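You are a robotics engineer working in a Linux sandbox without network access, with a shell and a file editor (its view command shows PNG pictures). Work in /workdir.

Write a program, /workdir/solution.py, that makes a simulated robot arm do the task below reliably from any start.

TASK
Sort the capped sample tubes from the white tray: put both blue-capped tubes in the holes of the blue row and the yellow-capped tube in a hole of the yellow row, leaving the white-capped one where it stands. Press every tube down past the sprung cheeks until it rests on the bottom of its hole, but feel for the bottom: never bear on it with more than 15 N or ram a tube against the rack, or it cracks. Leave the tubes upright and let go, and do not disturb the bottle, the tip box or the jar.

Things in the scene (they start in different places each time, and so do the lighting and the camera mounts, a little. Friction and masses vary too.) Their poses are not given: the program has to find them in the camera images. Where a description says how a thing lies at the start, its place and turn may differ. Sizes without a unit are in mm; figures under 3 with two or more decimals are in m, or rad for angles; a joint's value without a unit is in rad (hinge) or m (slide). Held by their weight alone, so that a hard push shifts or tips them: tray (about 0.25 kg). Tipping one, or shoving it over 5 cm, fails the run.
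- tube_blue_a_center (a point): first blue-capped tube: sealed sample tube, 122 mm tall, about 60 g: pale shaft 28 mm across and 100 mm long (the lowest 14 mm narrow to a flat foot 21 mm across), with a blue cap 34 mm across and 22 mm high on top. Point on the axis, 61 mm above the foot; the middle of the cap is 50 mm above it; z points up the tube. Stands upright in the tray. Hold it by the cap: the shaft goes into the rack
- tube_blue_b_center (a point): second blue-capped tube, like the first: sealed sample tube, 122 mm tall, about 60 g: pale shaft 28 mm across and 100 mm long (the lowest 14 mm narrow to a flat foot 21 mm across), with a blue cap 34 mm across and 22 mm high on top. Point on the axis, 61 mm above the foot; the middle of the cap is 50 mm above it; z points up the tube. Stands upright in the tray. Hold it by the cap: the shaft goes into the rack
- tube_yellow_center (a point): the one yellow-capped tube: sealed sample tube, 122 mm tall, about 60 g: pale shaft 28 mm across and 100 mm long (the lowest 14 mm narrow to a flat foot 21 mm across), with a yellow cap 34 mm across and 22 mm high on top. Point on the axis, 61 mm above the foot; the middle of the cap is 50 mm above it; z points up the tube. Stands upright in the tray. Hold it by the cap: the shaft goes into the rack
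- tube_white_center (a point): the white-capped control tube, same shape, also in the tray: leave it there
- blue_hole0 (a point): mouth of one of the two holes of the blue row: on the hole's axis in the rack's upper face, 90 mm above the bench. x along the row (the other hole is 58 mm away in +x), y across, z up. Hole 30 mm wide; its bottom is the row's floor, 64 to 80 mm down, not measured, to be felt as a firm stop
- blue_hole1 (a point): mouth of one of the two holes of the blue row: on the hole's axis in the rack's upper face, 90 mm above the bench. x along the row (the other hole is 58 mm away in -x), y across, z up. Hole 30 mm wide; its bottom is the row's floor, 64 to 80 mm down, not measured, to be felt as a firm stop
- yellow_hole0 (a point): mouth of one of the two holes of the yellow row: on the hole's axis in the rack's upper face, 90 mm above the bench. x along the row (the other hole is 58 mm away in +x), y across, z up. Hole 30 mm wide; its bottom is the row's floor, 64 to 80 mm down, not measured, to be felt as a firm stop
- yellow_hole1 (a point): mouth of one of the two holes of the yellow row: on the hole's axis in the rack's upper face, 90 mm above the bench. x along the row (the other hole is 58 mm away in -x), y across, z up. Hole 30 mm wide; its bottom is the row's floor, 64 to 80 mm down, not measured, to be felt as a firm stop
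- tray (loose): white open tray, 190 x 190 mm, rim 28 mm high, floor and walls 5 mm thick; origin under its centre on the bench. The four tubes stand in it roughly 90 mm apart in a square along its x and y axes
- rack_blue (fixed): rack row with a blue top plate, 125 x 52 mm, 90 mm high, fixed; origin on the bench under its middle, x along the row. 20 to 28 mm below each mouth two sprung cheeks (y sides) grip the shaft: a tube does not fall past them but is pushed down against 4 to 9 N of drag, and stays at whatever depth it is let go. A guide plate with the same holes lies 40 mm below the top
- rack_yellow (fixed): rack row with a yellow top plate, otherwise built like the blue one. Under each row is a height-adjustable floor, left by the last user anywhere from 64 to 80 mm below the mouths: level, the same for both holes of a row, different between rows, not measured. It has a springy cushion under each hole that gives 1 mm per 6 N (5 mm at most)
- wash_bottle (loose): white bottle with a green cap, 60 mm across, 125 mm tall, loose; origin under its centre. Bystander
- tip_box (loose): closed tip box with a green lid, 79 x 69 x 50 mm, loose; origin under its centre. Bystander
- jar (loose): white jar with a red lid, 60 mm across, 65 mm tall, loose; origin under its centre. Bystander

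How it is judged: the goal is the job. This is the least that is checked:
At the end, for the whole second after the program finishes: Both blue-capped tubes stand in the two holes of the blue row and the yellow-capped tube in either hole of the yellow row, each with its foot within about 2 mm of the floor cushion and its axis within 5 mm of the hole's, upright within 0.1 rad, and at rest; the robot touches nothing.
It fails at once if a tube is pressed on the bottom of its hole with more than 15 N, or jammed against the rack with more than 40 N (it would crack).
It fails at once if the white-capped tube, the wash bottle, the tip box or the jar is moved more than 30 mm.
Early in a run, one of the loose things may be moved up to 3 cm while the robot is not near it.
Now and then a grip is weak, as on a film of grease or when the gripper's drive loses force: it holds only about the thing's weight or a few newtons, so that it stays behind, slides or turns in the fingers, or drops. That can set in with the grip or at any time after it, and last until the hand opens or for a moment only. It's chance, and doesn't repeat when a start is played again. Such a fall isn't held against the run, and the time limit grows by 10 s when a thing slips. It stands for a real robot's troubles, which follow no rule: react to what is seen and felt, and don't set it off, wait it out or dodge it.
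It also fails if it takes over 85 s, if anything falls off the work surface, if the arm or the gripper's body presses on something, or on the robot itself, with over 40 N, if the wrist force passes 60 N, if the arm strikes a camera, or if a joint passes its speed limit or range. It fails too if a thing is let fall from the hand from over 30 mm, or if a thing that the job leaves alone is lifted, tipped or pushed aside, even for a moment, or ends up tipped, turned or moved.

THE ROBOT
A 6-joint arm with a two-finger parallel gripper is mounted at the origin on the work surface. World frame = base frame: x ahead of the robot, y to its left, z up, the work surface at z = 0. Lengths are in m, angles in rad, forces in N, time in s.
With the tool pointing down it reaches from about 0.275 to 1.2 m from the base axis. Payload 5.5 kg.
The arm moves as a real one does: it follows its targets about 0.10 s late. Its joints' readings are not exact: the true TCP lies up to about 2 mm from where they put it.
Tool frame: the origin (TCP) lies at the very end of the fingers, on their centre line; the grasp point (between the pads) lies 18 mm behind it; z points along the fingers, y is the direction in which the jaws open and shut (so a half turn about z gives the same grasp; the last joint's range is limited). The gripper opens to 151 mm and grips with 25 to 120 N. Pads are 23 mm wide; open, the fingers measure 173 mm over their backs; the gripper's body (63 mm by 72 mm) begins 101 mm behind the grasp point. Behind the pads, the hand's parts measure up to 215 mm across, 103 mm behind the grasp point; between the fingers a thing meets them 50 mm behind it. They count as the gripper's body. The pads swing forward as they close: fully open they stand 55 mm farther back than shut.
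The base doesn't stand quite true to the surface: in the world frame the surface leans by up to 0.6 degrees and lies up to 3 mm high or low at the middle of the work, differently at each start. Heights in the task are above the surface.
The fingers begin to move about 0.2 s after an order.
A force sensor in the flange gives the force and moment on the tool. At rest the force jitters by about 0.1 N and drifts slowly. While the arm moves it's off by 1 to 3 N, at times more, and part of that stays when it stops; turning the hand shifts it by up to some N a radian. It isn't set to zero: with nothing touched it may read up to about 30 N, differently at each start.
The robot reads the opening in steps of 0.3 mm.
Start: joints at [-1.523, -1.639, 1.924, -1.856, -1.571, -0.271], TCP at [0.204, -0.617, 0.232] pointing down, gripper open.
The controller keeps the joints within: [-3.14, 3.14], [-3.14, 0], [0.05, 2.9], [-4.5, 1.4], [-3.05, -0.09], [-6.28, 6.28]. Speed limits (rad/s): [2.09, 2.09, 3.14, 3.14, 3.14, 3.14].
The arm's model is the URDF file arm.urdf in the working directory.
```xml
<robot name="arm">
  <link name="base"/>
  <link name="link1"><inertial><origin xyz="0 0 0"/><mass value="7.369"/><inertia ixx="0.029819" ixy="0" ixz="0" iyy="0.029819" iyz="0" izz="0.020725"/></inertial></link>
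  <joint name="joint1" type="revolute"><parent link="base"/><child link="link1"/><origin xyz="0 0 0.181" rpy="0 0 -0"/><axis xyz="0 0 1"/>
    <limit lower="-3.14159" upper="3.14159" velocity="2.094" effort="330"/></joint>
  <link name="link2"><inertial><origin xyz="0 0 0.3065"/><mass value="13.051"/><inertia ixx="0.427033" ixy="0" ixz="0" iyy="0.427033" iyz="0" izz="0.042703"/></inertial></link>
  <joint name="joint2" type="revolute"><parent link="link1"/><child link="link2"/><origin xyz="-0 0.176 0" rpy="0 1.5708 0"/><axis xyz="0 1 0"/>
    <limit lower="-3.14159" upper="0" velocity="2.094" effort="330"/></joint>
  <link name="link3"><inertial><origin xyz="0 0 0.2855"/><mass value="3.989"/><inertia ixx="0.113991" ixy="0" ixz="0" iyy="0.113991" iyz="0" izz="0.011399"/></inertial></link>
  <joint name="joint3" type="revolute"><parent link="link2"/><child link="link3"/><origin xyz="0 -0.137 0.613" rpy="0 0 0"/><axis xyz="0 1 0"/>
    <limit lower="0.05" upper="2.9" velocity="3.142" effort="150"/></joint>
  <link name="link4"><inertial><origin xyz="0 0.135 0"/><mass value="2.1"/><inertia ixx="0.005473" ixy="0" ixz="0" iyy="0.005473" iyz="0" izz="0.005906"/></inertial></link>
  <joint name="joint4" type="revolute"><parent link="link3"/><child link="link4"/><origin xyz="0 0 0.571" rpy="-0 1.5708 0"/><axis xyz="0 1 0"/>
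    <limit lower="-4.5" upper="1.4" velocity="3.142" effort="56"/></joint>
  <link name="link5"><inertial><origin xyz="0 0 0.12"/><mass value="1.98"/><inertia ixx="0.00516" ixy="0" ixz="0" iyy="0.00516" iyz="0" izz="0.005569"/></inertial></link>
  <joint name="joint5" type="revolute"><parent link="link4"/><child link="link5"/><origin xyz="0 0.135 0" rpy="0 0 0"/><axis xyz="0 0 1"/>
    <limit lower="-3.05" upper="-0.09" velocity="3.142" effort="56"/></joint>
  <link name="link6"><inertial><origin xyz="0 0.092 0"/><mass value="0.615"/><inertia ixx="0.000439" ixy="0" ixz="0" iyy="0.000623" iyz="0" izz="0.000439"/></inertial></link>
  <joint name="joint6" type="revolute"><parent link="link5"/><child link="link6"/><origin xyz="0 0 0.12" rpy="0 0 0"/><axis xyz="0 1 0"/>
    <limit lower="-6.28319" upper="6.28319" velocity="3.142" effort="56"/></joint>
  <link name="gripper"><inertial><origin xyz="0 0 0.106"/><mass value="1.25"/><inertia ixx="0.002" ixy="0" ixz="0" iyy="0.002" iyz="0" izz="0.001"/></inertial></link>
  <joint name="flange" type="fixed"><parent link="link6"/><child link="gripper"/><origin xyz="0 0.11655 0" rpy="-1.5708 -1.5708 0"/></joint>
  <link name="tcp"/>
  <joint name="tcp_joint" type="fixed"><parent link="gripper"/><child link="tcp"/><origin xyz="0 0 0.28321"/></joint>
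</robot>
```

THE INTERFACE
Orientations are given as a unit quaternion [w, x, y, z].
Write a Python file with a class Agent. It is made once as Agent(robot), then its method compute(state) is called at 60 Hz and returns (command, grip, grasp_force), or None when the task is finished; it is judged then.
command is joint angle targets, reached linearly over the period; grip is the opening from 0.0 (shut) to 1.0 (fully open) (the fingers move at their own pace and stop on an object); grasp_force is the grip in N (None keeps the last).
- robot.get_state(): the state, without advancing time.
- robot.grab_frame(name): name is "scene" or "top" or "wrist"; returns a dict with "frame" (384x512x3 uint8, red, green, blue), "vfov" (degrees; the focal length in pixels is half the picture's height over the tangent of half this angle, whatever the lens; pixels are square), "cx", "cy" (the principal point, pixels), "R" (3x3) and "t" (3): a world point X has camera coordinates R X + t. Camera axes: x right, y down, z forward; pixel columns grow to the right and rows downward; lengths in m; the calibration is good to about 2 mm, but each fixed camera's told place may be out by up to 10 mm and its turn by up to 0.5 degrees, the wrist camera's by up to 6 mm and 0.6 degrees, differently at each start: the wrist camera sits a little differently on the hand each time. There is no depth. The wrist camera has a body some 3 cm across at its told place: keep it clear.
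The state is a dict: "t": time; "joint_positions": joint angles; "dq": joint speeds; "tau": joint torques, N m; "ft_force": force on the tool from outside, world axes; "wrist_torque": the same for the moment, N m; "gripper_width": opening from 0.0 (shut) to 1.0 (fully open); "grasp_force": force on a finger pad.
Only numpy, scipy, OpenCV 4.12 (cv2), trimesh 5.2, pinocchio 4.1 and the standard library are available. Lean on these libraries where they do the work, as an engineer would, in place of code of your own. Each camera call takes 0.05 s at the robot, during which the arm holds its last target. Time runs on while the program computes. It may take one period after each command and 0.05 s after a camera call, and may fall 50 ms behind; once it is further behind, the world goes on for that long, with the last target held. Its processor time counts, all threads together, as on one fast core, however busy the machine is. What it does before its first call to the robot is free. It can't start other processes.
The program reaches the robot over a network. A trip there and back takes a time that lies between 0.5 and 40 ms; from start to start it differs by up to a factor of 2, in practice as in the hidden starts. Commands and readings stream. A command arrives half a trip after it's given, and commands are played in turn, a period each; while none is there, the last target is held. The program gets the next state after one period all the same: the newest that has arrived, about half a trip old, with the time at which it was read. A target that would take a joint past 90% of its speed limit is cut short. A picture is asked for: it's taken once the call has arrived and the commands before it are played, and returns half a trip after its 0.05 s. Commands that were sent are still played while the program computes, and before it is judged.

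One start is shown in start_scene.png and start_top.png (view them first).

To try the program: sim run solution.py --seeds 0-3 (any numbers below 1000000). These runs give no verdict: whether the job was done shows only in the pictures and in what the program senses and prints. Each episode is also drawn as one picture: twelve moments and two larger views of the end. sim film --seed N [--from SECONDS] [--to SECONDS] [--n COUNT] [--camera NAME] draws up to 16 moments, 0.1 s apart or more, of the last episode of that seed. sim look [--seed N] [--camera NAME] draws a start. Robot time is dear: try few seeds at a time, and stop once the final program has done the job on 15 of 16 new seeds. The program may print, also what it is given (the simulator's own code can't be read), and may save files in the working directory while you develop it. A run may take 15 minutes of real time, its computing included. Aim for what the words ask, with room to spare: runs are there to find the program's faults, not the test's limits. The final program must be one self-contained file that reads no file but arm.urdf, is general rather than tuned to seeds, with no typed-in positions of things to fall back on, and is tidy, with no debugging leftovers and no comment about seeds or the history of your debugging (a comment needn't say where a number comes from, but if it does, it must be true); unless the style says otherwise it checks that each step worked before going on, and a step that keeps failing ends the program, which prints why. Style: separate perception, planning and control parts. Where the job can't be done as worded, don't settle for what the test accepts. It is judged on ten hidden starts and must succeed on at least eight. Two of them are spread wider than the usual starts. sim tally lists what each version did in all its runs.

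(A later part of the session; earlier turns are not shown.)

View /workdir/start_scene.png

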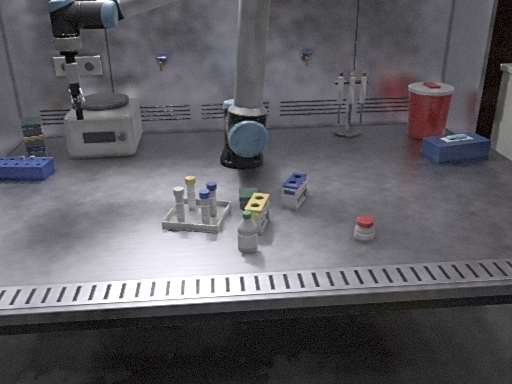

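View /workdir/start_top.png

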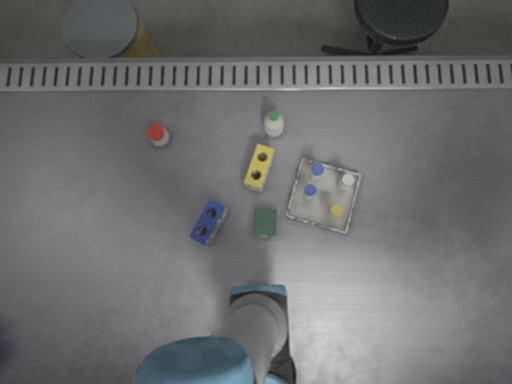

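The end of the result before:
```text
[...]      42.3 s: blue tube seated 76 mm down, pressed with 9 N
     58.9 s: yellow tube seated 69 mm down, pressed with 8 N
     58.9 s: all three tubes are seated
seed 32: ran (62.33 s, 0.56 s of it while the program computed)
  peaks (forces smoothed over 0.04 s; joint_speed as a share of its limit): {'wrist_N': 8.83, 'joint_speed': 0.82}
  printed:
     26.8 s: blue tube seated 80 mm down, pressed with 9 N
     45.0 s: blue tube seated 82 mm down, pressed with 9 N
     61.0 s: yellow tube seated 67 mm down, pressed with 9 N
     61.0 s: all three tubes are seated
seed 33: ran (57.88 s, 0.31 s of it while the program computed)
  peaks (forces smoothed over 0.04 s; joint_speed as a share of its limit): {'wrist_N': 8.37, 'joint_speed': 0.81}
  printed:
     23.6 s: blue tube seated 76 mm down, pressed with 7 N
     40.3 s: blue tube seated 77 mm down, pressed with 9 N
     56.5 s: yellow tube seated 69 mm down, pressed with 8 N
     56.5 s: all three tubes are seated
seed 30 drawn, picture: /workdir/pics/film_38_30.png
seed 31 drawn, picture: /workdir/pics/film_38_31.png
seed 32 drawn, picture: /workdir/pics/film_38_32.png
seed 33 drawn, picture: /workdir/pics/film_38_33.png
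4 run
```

```bash
cd /workdir && sim run solution.py --seeds 34-37 2>&1 | tail -60
```

View /workdir/pics/film_38_32.png

```text
seed 34: ran (59.43 s, 0.61 s of it while the program computed)
  peaks (forces smoothed over 0.04 s; joint_speed as a share of its limit): {'wrist_N': 7.57, 'joint_speed': 0.82}
  printed:
     23.9 s: blue tube seated 71 mm down, pressed with 7 N
     41.0 s: blue tube seated 72 mm down, pressed with 8 N
     58.1 s: yellow tube seated 73 mm down, pressed with 8 N
     58.1 s: all three tubes are seated
seed 35: ran (57.17 s, 0.46 s of it while the program computed)
  peaks (forces smoothed over 0.04 s; joint_speed as a share of its limit): {'wrist_N': 8.41, 'joint_speed': 0.83}
  printed:
     13.2 s: blue tube has slid 5 mm and turned 0.00 rad
     23.8 s: blue tube seated 69 mm down, pressed with 9 N
     40.0 s: blue tube seated 68 mm down, pressed with 8 N
     55.8 s: yellow tube seated 68 mm down, pressed with 8 N
     55.8 s: all three tubes are seated
seed 36: ran (60.87 s, 0.49 s of it while the program computed)
  peaks (forces smoothed over 0.04 s; joint_speed as a share of its limit): {'wrist_N': 8.31, 'joint_speed': 0.84}
  printed:
     25.5 s: blue tube seated 72 mm down, pressed with 9 N
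     42.9 s: blue tube seated 73 mm down, pressed with 9 N
     59.5 s: yellow tube seated 69 mm down, pressed with 9 N
     59.5 s: all three tubes are seated
seed 37: ran (61.24 s, 0.68 s of it while the program computed)
  peaks (forces smoothed over 0.04 s; joint_speed as a share of its limit): {'wrist_N': 8.23, 'joint_speed': 0.82}
  printed:
     25.2 s: blue tube seated 78 mm down, pressed with 8 N
     43.0 s: blue tube seated 79 mm down, pressed with 8 N
     59.9 s: yellow tube seated 76 mm down, pressed with 8 N
     59.9 s: all three tubes are seated
seed 34 drawn, picture: /workdir/pics/film_42_34.png
seed 35 drawn, picture: /workdir/pics/film_42_35.png
seed 36 drawn, picture: /workdir/pics/film_42_36.png
seed 37 drawn, picture: /workdir/pics/film_42_37.png
4 run
```

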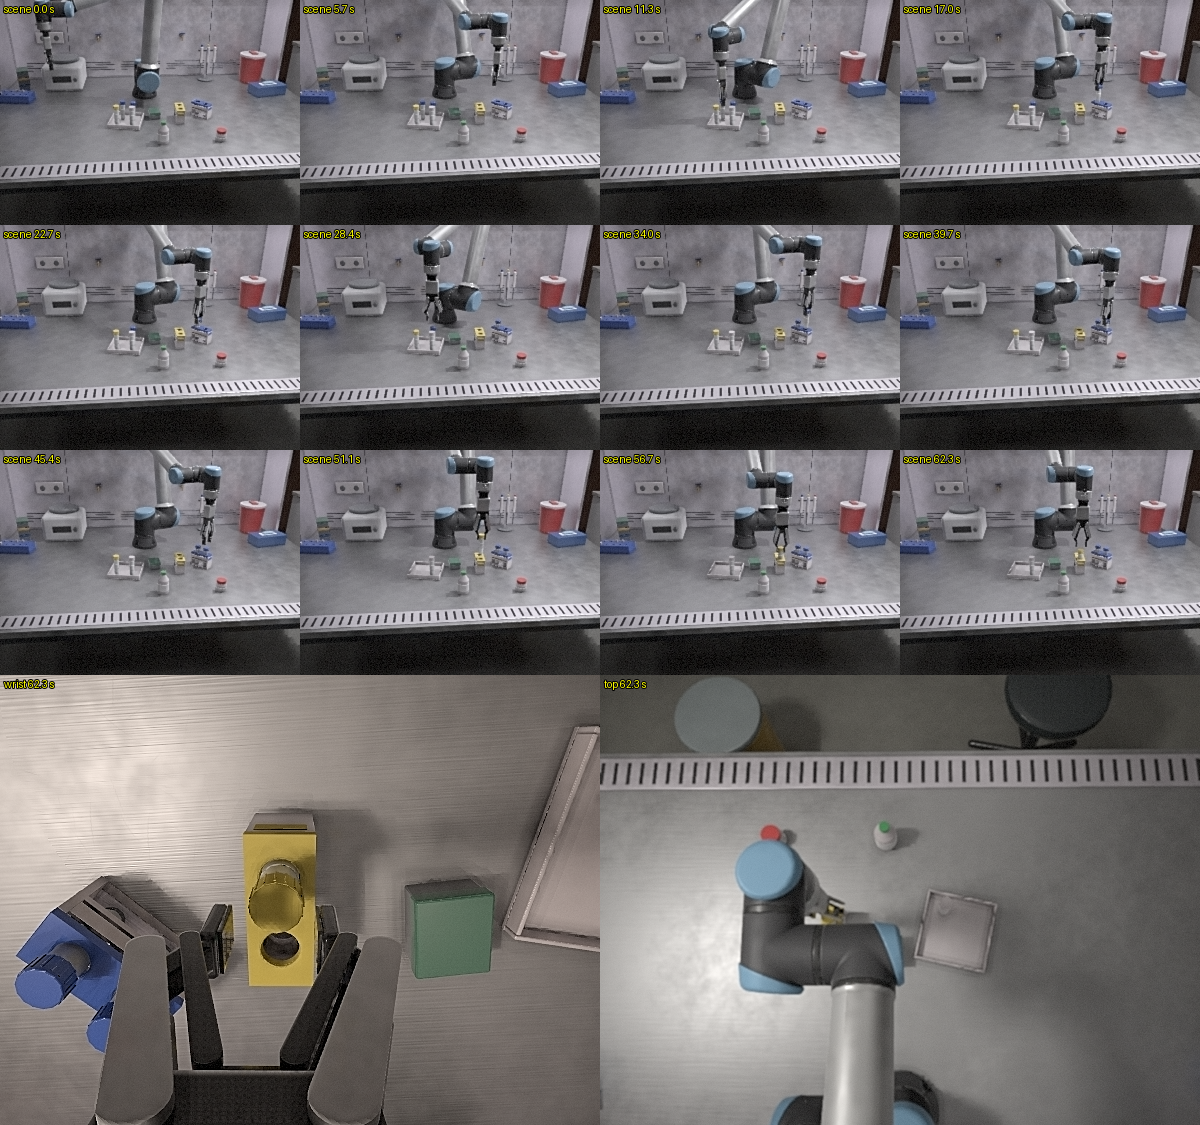

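```bash
cd /workdir && sim run solution.py --seeds 38-41 2>&1 | tail -60
```

```text
seed 38: ran (62.97 s, 0.74 s of it while the program computed)
  peaks (forces smoothed over 0.04 s; joint_speed as a share of its limit): {'wrist_N': 8.57, 'joint_speed': 0.84}
  printed:
     27.2 s: blue tube seated 81 mm down, pressed with 8 N
     45.3 s: blue tube seated 80 mm down, pressed with 8 N
     61.6 s: yellow tube seated 70 mm down, pressed with 9 N
     61.6 s: all three tubes are seated
seed 39: ran (60.28 s, 0.73 s of it while the program computed)
  peaks (forces smoothed over 0.04 s; joint_speed as a share of its limit): {'wrist_N': 8.64, 'joint_speed': 0.81}
  printed:
     25.8 s: blue tube seated 73 mm down, pressed with 8 N
     42.9 s: blue tube seated 74 mm down, pressed with 9 N
     58.9 s: yellow tube seated 65 mm down, pressed with 9 N
     58.9 s: all three tubes are seated
seed 40: ran (69.19 s, 0.68 s of it while the program computed)
  peaks (forces smoothed over 0.04 s; joint_speed as a share of its limit): {'wrist_N': 8.68, 'joint_speed': 0.82}
  printed:
     12.4 s: blue tube: the grip is weak
     16.4 s: blue tube: the grip is weak
     33.9 s: blue tube seated 80 mm down, pressed with 9 N
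     51.5 s: blue tube seated 78 mm down, pressed with 9 N
     67.8 s: yellow tube seated 72 mm down, pressed with 8 N
     67.8 s: all three tubes are seated
seed 41: ran (57.82 s, 0.57 s of it while the program computed)
  peaks (forces smoothed over 0.04 s; joint_speed as a share of its limit): {'wrist_N': 9.29, 'joint_speed': 0.83}
  printed:
     23.6 s: blue tube seated 72 mm down, pressed with 9 N
     39.4 s: blue tube seated 70 mm down, pressed with 8 N
     56.5 s: yellow tube seated 78 mm down, pressed with 8 N
     56.5 s: all three tubes are seated
seed 38 drawn, picture: /workdir/pics/film_46_38.png
seed 39 drawn, picture: /workdir/pics/film_46_39.png
seed 40 drawn, picture: /workdir/pics/film_46_40.png
seed 41 drawn, picture: /workdir/pics/film_46_41.png
4 run
```

```bash
cd /workdir && sim run solution.py --seeds 42-45 2>&1 | tail -60; sim tally | tail -5
```

```text
seed 42: ran (65.05 s, 0.59 s of it while the program computed)
  peaks (forces smoothed over 0.04 s; joint_speed as a share of its limit): {'wrist_N': 7.94, 'joint_speed': 0.83}
  printed:
     26.0 s: blue tube seated 74 mm down, pressed with 8 N
     30.4 s: blue tube: the grip is weak
     47.1 s: blue tube seated 74 mm down, pressed with 9 N
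     63.7 s: yellow tube seated 73 mm down, pressed with 8 N
     63.7 s: all three tubes are seated
seed 43: ran (59.77 s, 0.45 s of it while the program computed)
  peaks (forces smoothed over 0.04 s; joint_speed as a share of its limit): {'wrist_N': 7.6, 'joint_speed': 0.82}
  printed:
     24.6 s: blue tube seated 75 mm down, pressed with 7 N
     41.3 s: blue tube seated 75 mm down, pressed with 8 N
     58.4 s: yellow tube seated 74 mm down, pressed with 8 N
     58.4 s: all three tubes are seated
seed 44: ran (60.02 s, 0.76 s of it while the program computed)
  peaks (forces smoothed over 0.04 s; joint_speed as a share of its limit): {'wrist_N': 8.86, 'joint_speed': 0.83}
  printed:
     24.4 s: blue tube seated 72 mm down, pressed with 9 N
     41.6 s: blue tube seated 71 mm down, pressed with 8 N
     58.6 s: yellow tube seated 69 mm down, pressed with 9 N
     58.6 s: all three tubes are seated
seed 45: ran (60.98 s, 0.92 s of it while the program computed)
  peaks (forces smoothed over 0.04 s; joint_speed as a share of its limit): {'wrist_N': 8.66, 'joint_speed': 0.83}
  printed:
     24.5 s: blue tube seated 71 mm down, pressed with 9 N
     41.0 s: blue tube seated 70 mm down, pressed with 8 N
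     59.6 s: yellow tube seated 81 mm down, pressed with 9 N
     59.6 s: all three tubes are seated
seed 42 drawn, picture: /workdir/pics/film_50_42.png
seed 43 drawn, picture: /workdir/pics/film_50_43.png
seed 44 drawn, picture: /workdir/pics/film_50_44.png
seed 45 drawn, picture: /workdir/pics/film_50_45.png
4 run
version 6, dev/inj_b.py: 3 runs, on seeds 11-13; peak wrist force 25 N, highest fall 32 mm, largest shift of a thing to be left alone 0 mm
version 7, dev/inj_b.py: 3 runs, on seeds 11-13; peak wrist force 39 N, highest fall 32 mm, largest shift of a thing to be left alone 0 mm
version 8, dev/inj_b.py: 2 runs, on seeds 13-14; peak wrist force 10 N, highest fall 22 mm, largest shift of a thing to be left alone 0 mm
version 9, dev/logged.py: 4 runs, on seeds 20-23; peak wrist force 9 N, highest fall 0 mm, largest shift of a thing to be left alone 0 mm
version 10, solution.py as it stands: 16 runs, on seeds 30-45; peak wrist force 10 N, highest fall 0 mm, largest shift of a thing to be left alone 0 mm
```

```bash
cd /workdir && sim tally; python3 - <<'E'
import cv2,glob,numpy as np
for name,seeds in (('m.png',range(30,38)),('p.png',range(38,46))):
    tiles=[]
    for s in seeds:
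        im=cv2.imread(sorted(glob.glob(f'pics/film_*_{s}.png'))[-1])
        w=cv2.resize(im[675:,:600],(400,300),interpolation=cv2.INTER_AREA)
        sc=cv2.resize(im[450+75:450+165,900+80:900+250],(400,212),interpolation=cv2.INTER_CUBIC)
        t=np.vstack([w,sc]); cv2.putText(t,str(s),(330,25),0,.8,(0,255,255),2); tiles.append(t)
    cv2.imwrite(name,np.vstack([np.hstack(tiles[:4]),np.hstack(tiles[4:])]))
E
```

View /workdir/m.png

View /workdir/p.png

```text
version 1, dev/explore.py: 1 runs, on seeds 0; peak wrist force 2 N, highest fall 0 mm, largest shift of a thing to be left alone 0 mm
version 2, dev/logged.py: 4 runs, on seeds 0-2; peak wrist force 8 N, highest fall 0 mm, largest shift of a thing to be left alone 0 mm
version 3, dev/logged.py: 4 runs, on seeds 1-4; peak wrist force 10 N, highest fall 0 mm, largest shift of a thing to be left alone 0 mm
version 4, dev/inj_a.py: 3 runs, on seeds 5-7; peak wrist force 10 N, highest fall 128 mm, largest shift of a thing to be left alone 242 mm
version 5, dev/inj_a.py: 10 runs, on seeds 7-10,24-25; peak wrist force 22 N, highest fall 133 mm, largest shift of a thing to be left alone 13 mm
version 6, dev/inj_b.py: 3 runs, on seeds 11-13; peak wrist force 25 N, highest fall 32 mm, largest shift of a thing to be left alone 0 mm
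version 7, dev/inj_b.py: 3 runs, on seeds 11-13; peak wrist force 39 N, highest fall 32 mm, largest shift of a thing to be left alone 0 mm
version 8, dev/inj_b.py: 2 runs, on seeds 13-14; peak wrist force 10 N, highest fall 22 mm, largest shift of a thing to be left alone 0 mm
version 9, dev/logged.py: 4 runs, on seeds 20-23; peak wrist force 9 N, highest fall 0 mm, largest shift of a thing to be left alone 0 mm
version 10, solution.py as it stands: 16 runs, on seeds 30-45; peak wrist force 10 N, highest fall 0 mm, largest shift of a thing to be left alone 0 mm
```

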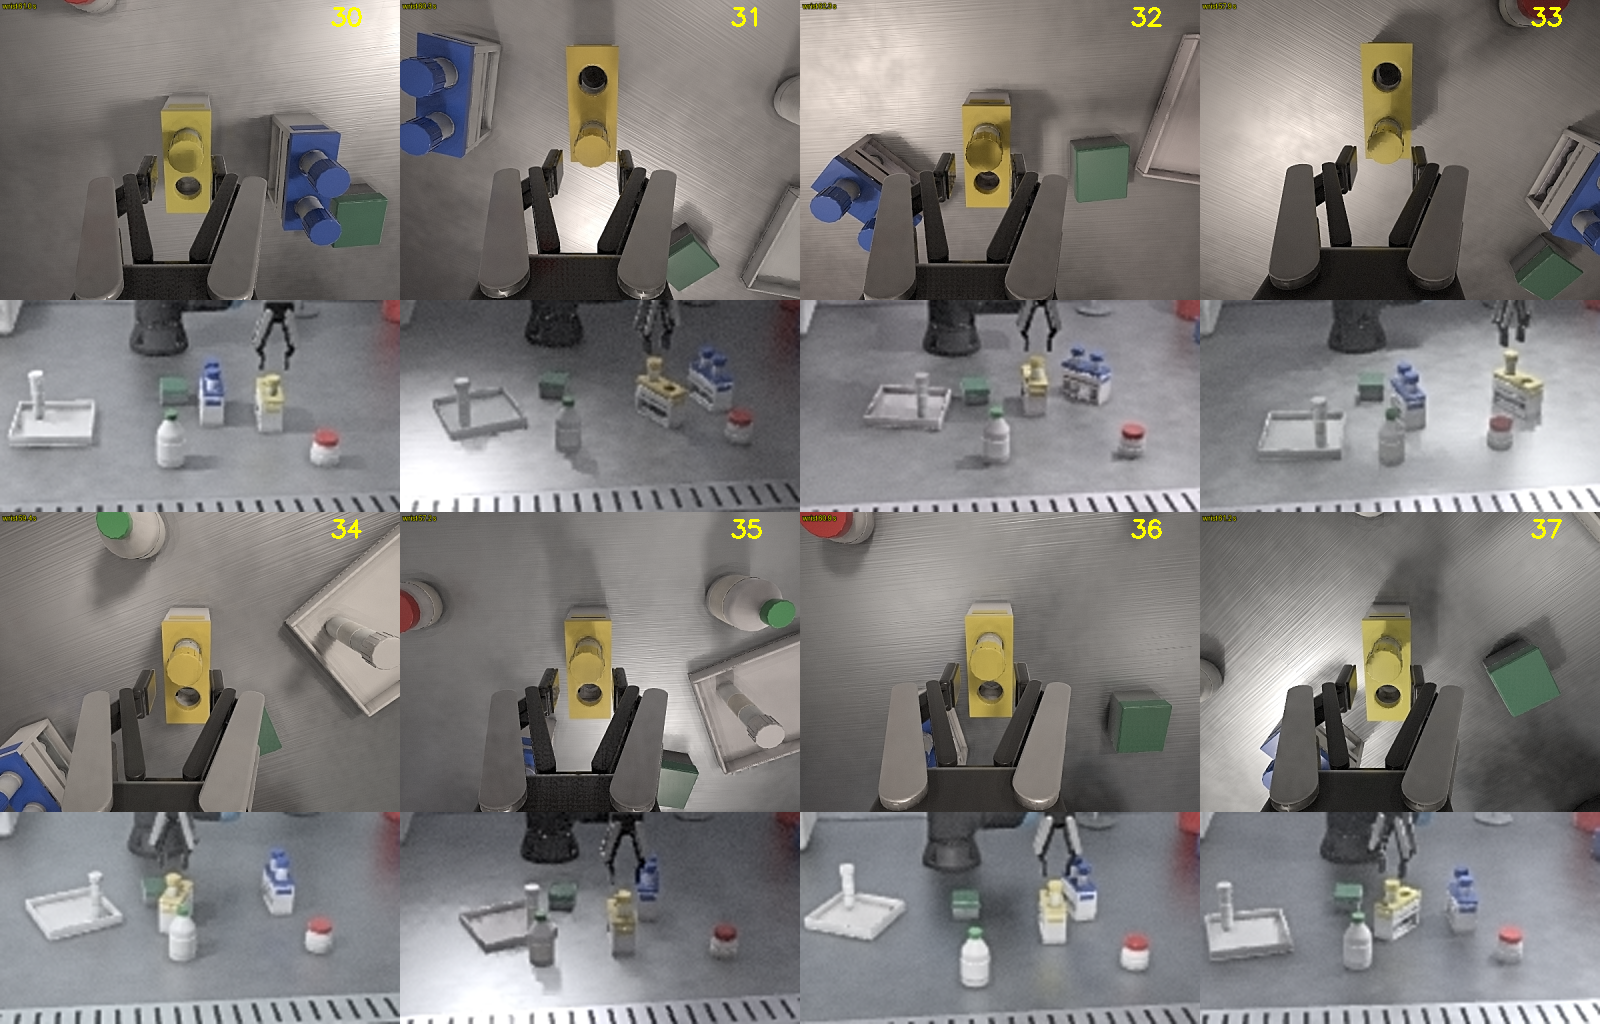

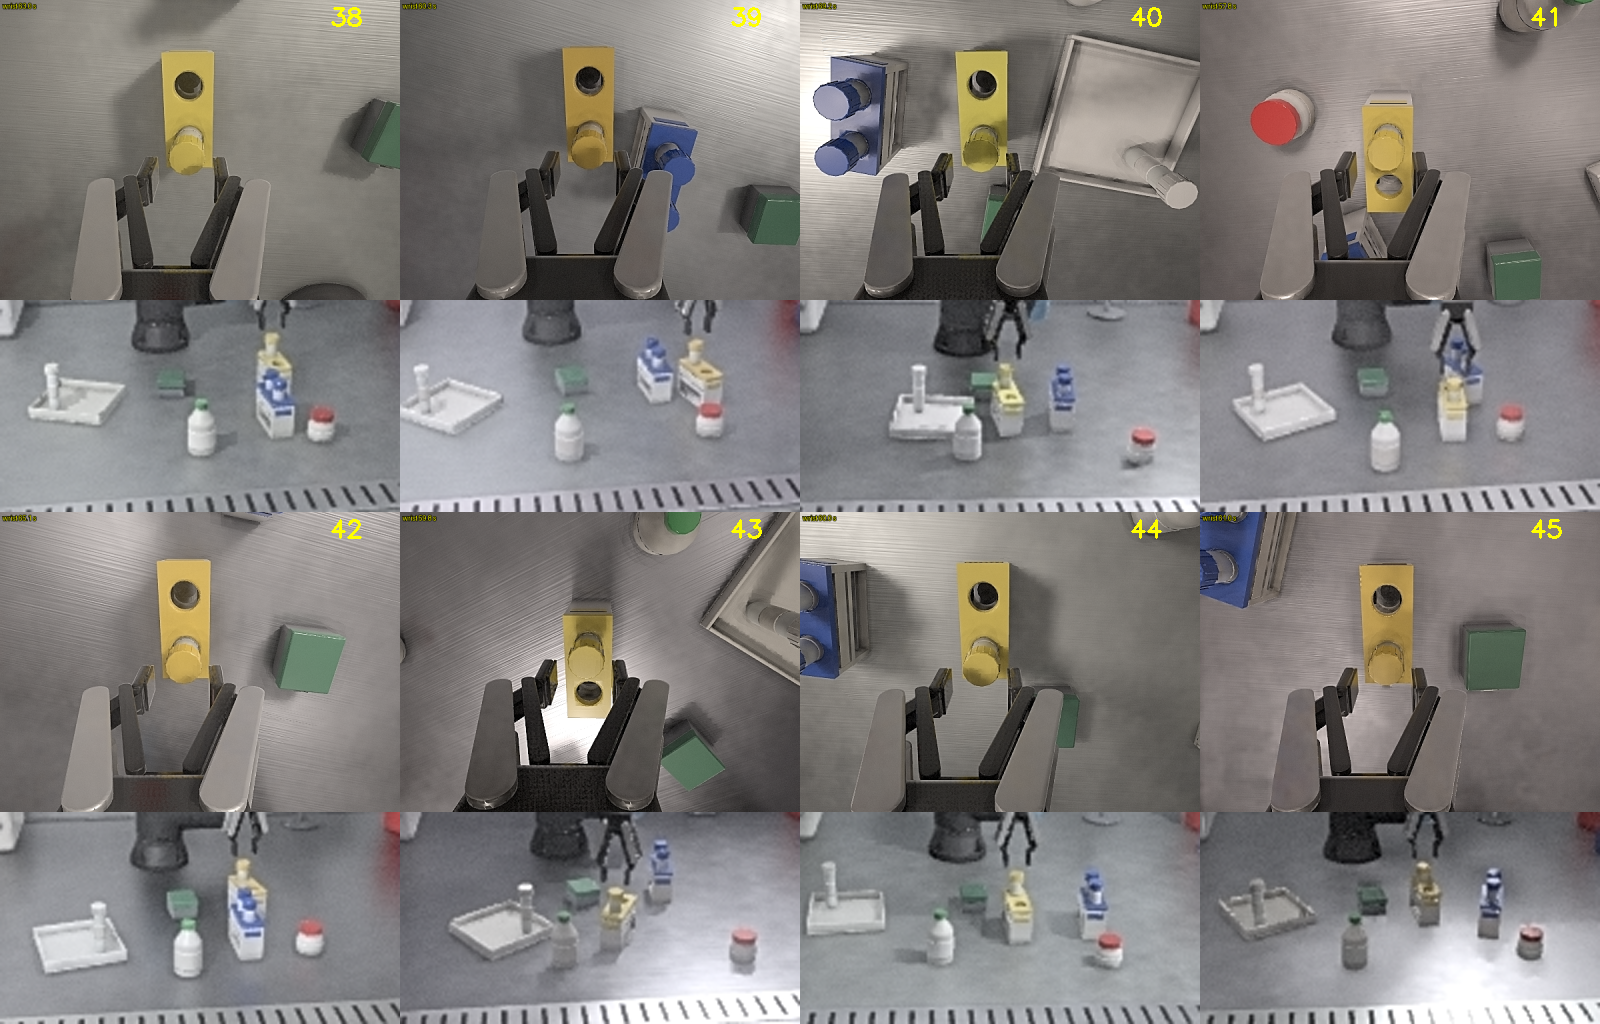

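```bash
cd /workdir && rm -f m*.png p.png p5.png && rm -rf __pycache__ && ls && grep -nE "open\(|seed|debug|pickle|imwrite" solution.py; sim tally | tail -1
```

```text
arm.urdf
dev
pics
solution.py
start_scene.png
start_top.png
version 10, solution.py as it stands: 16 runs, on seeds 30-45; peak wrist force 10 N, highest fall 0 mm, largest shift of a thing to be left alone 0 mm
```

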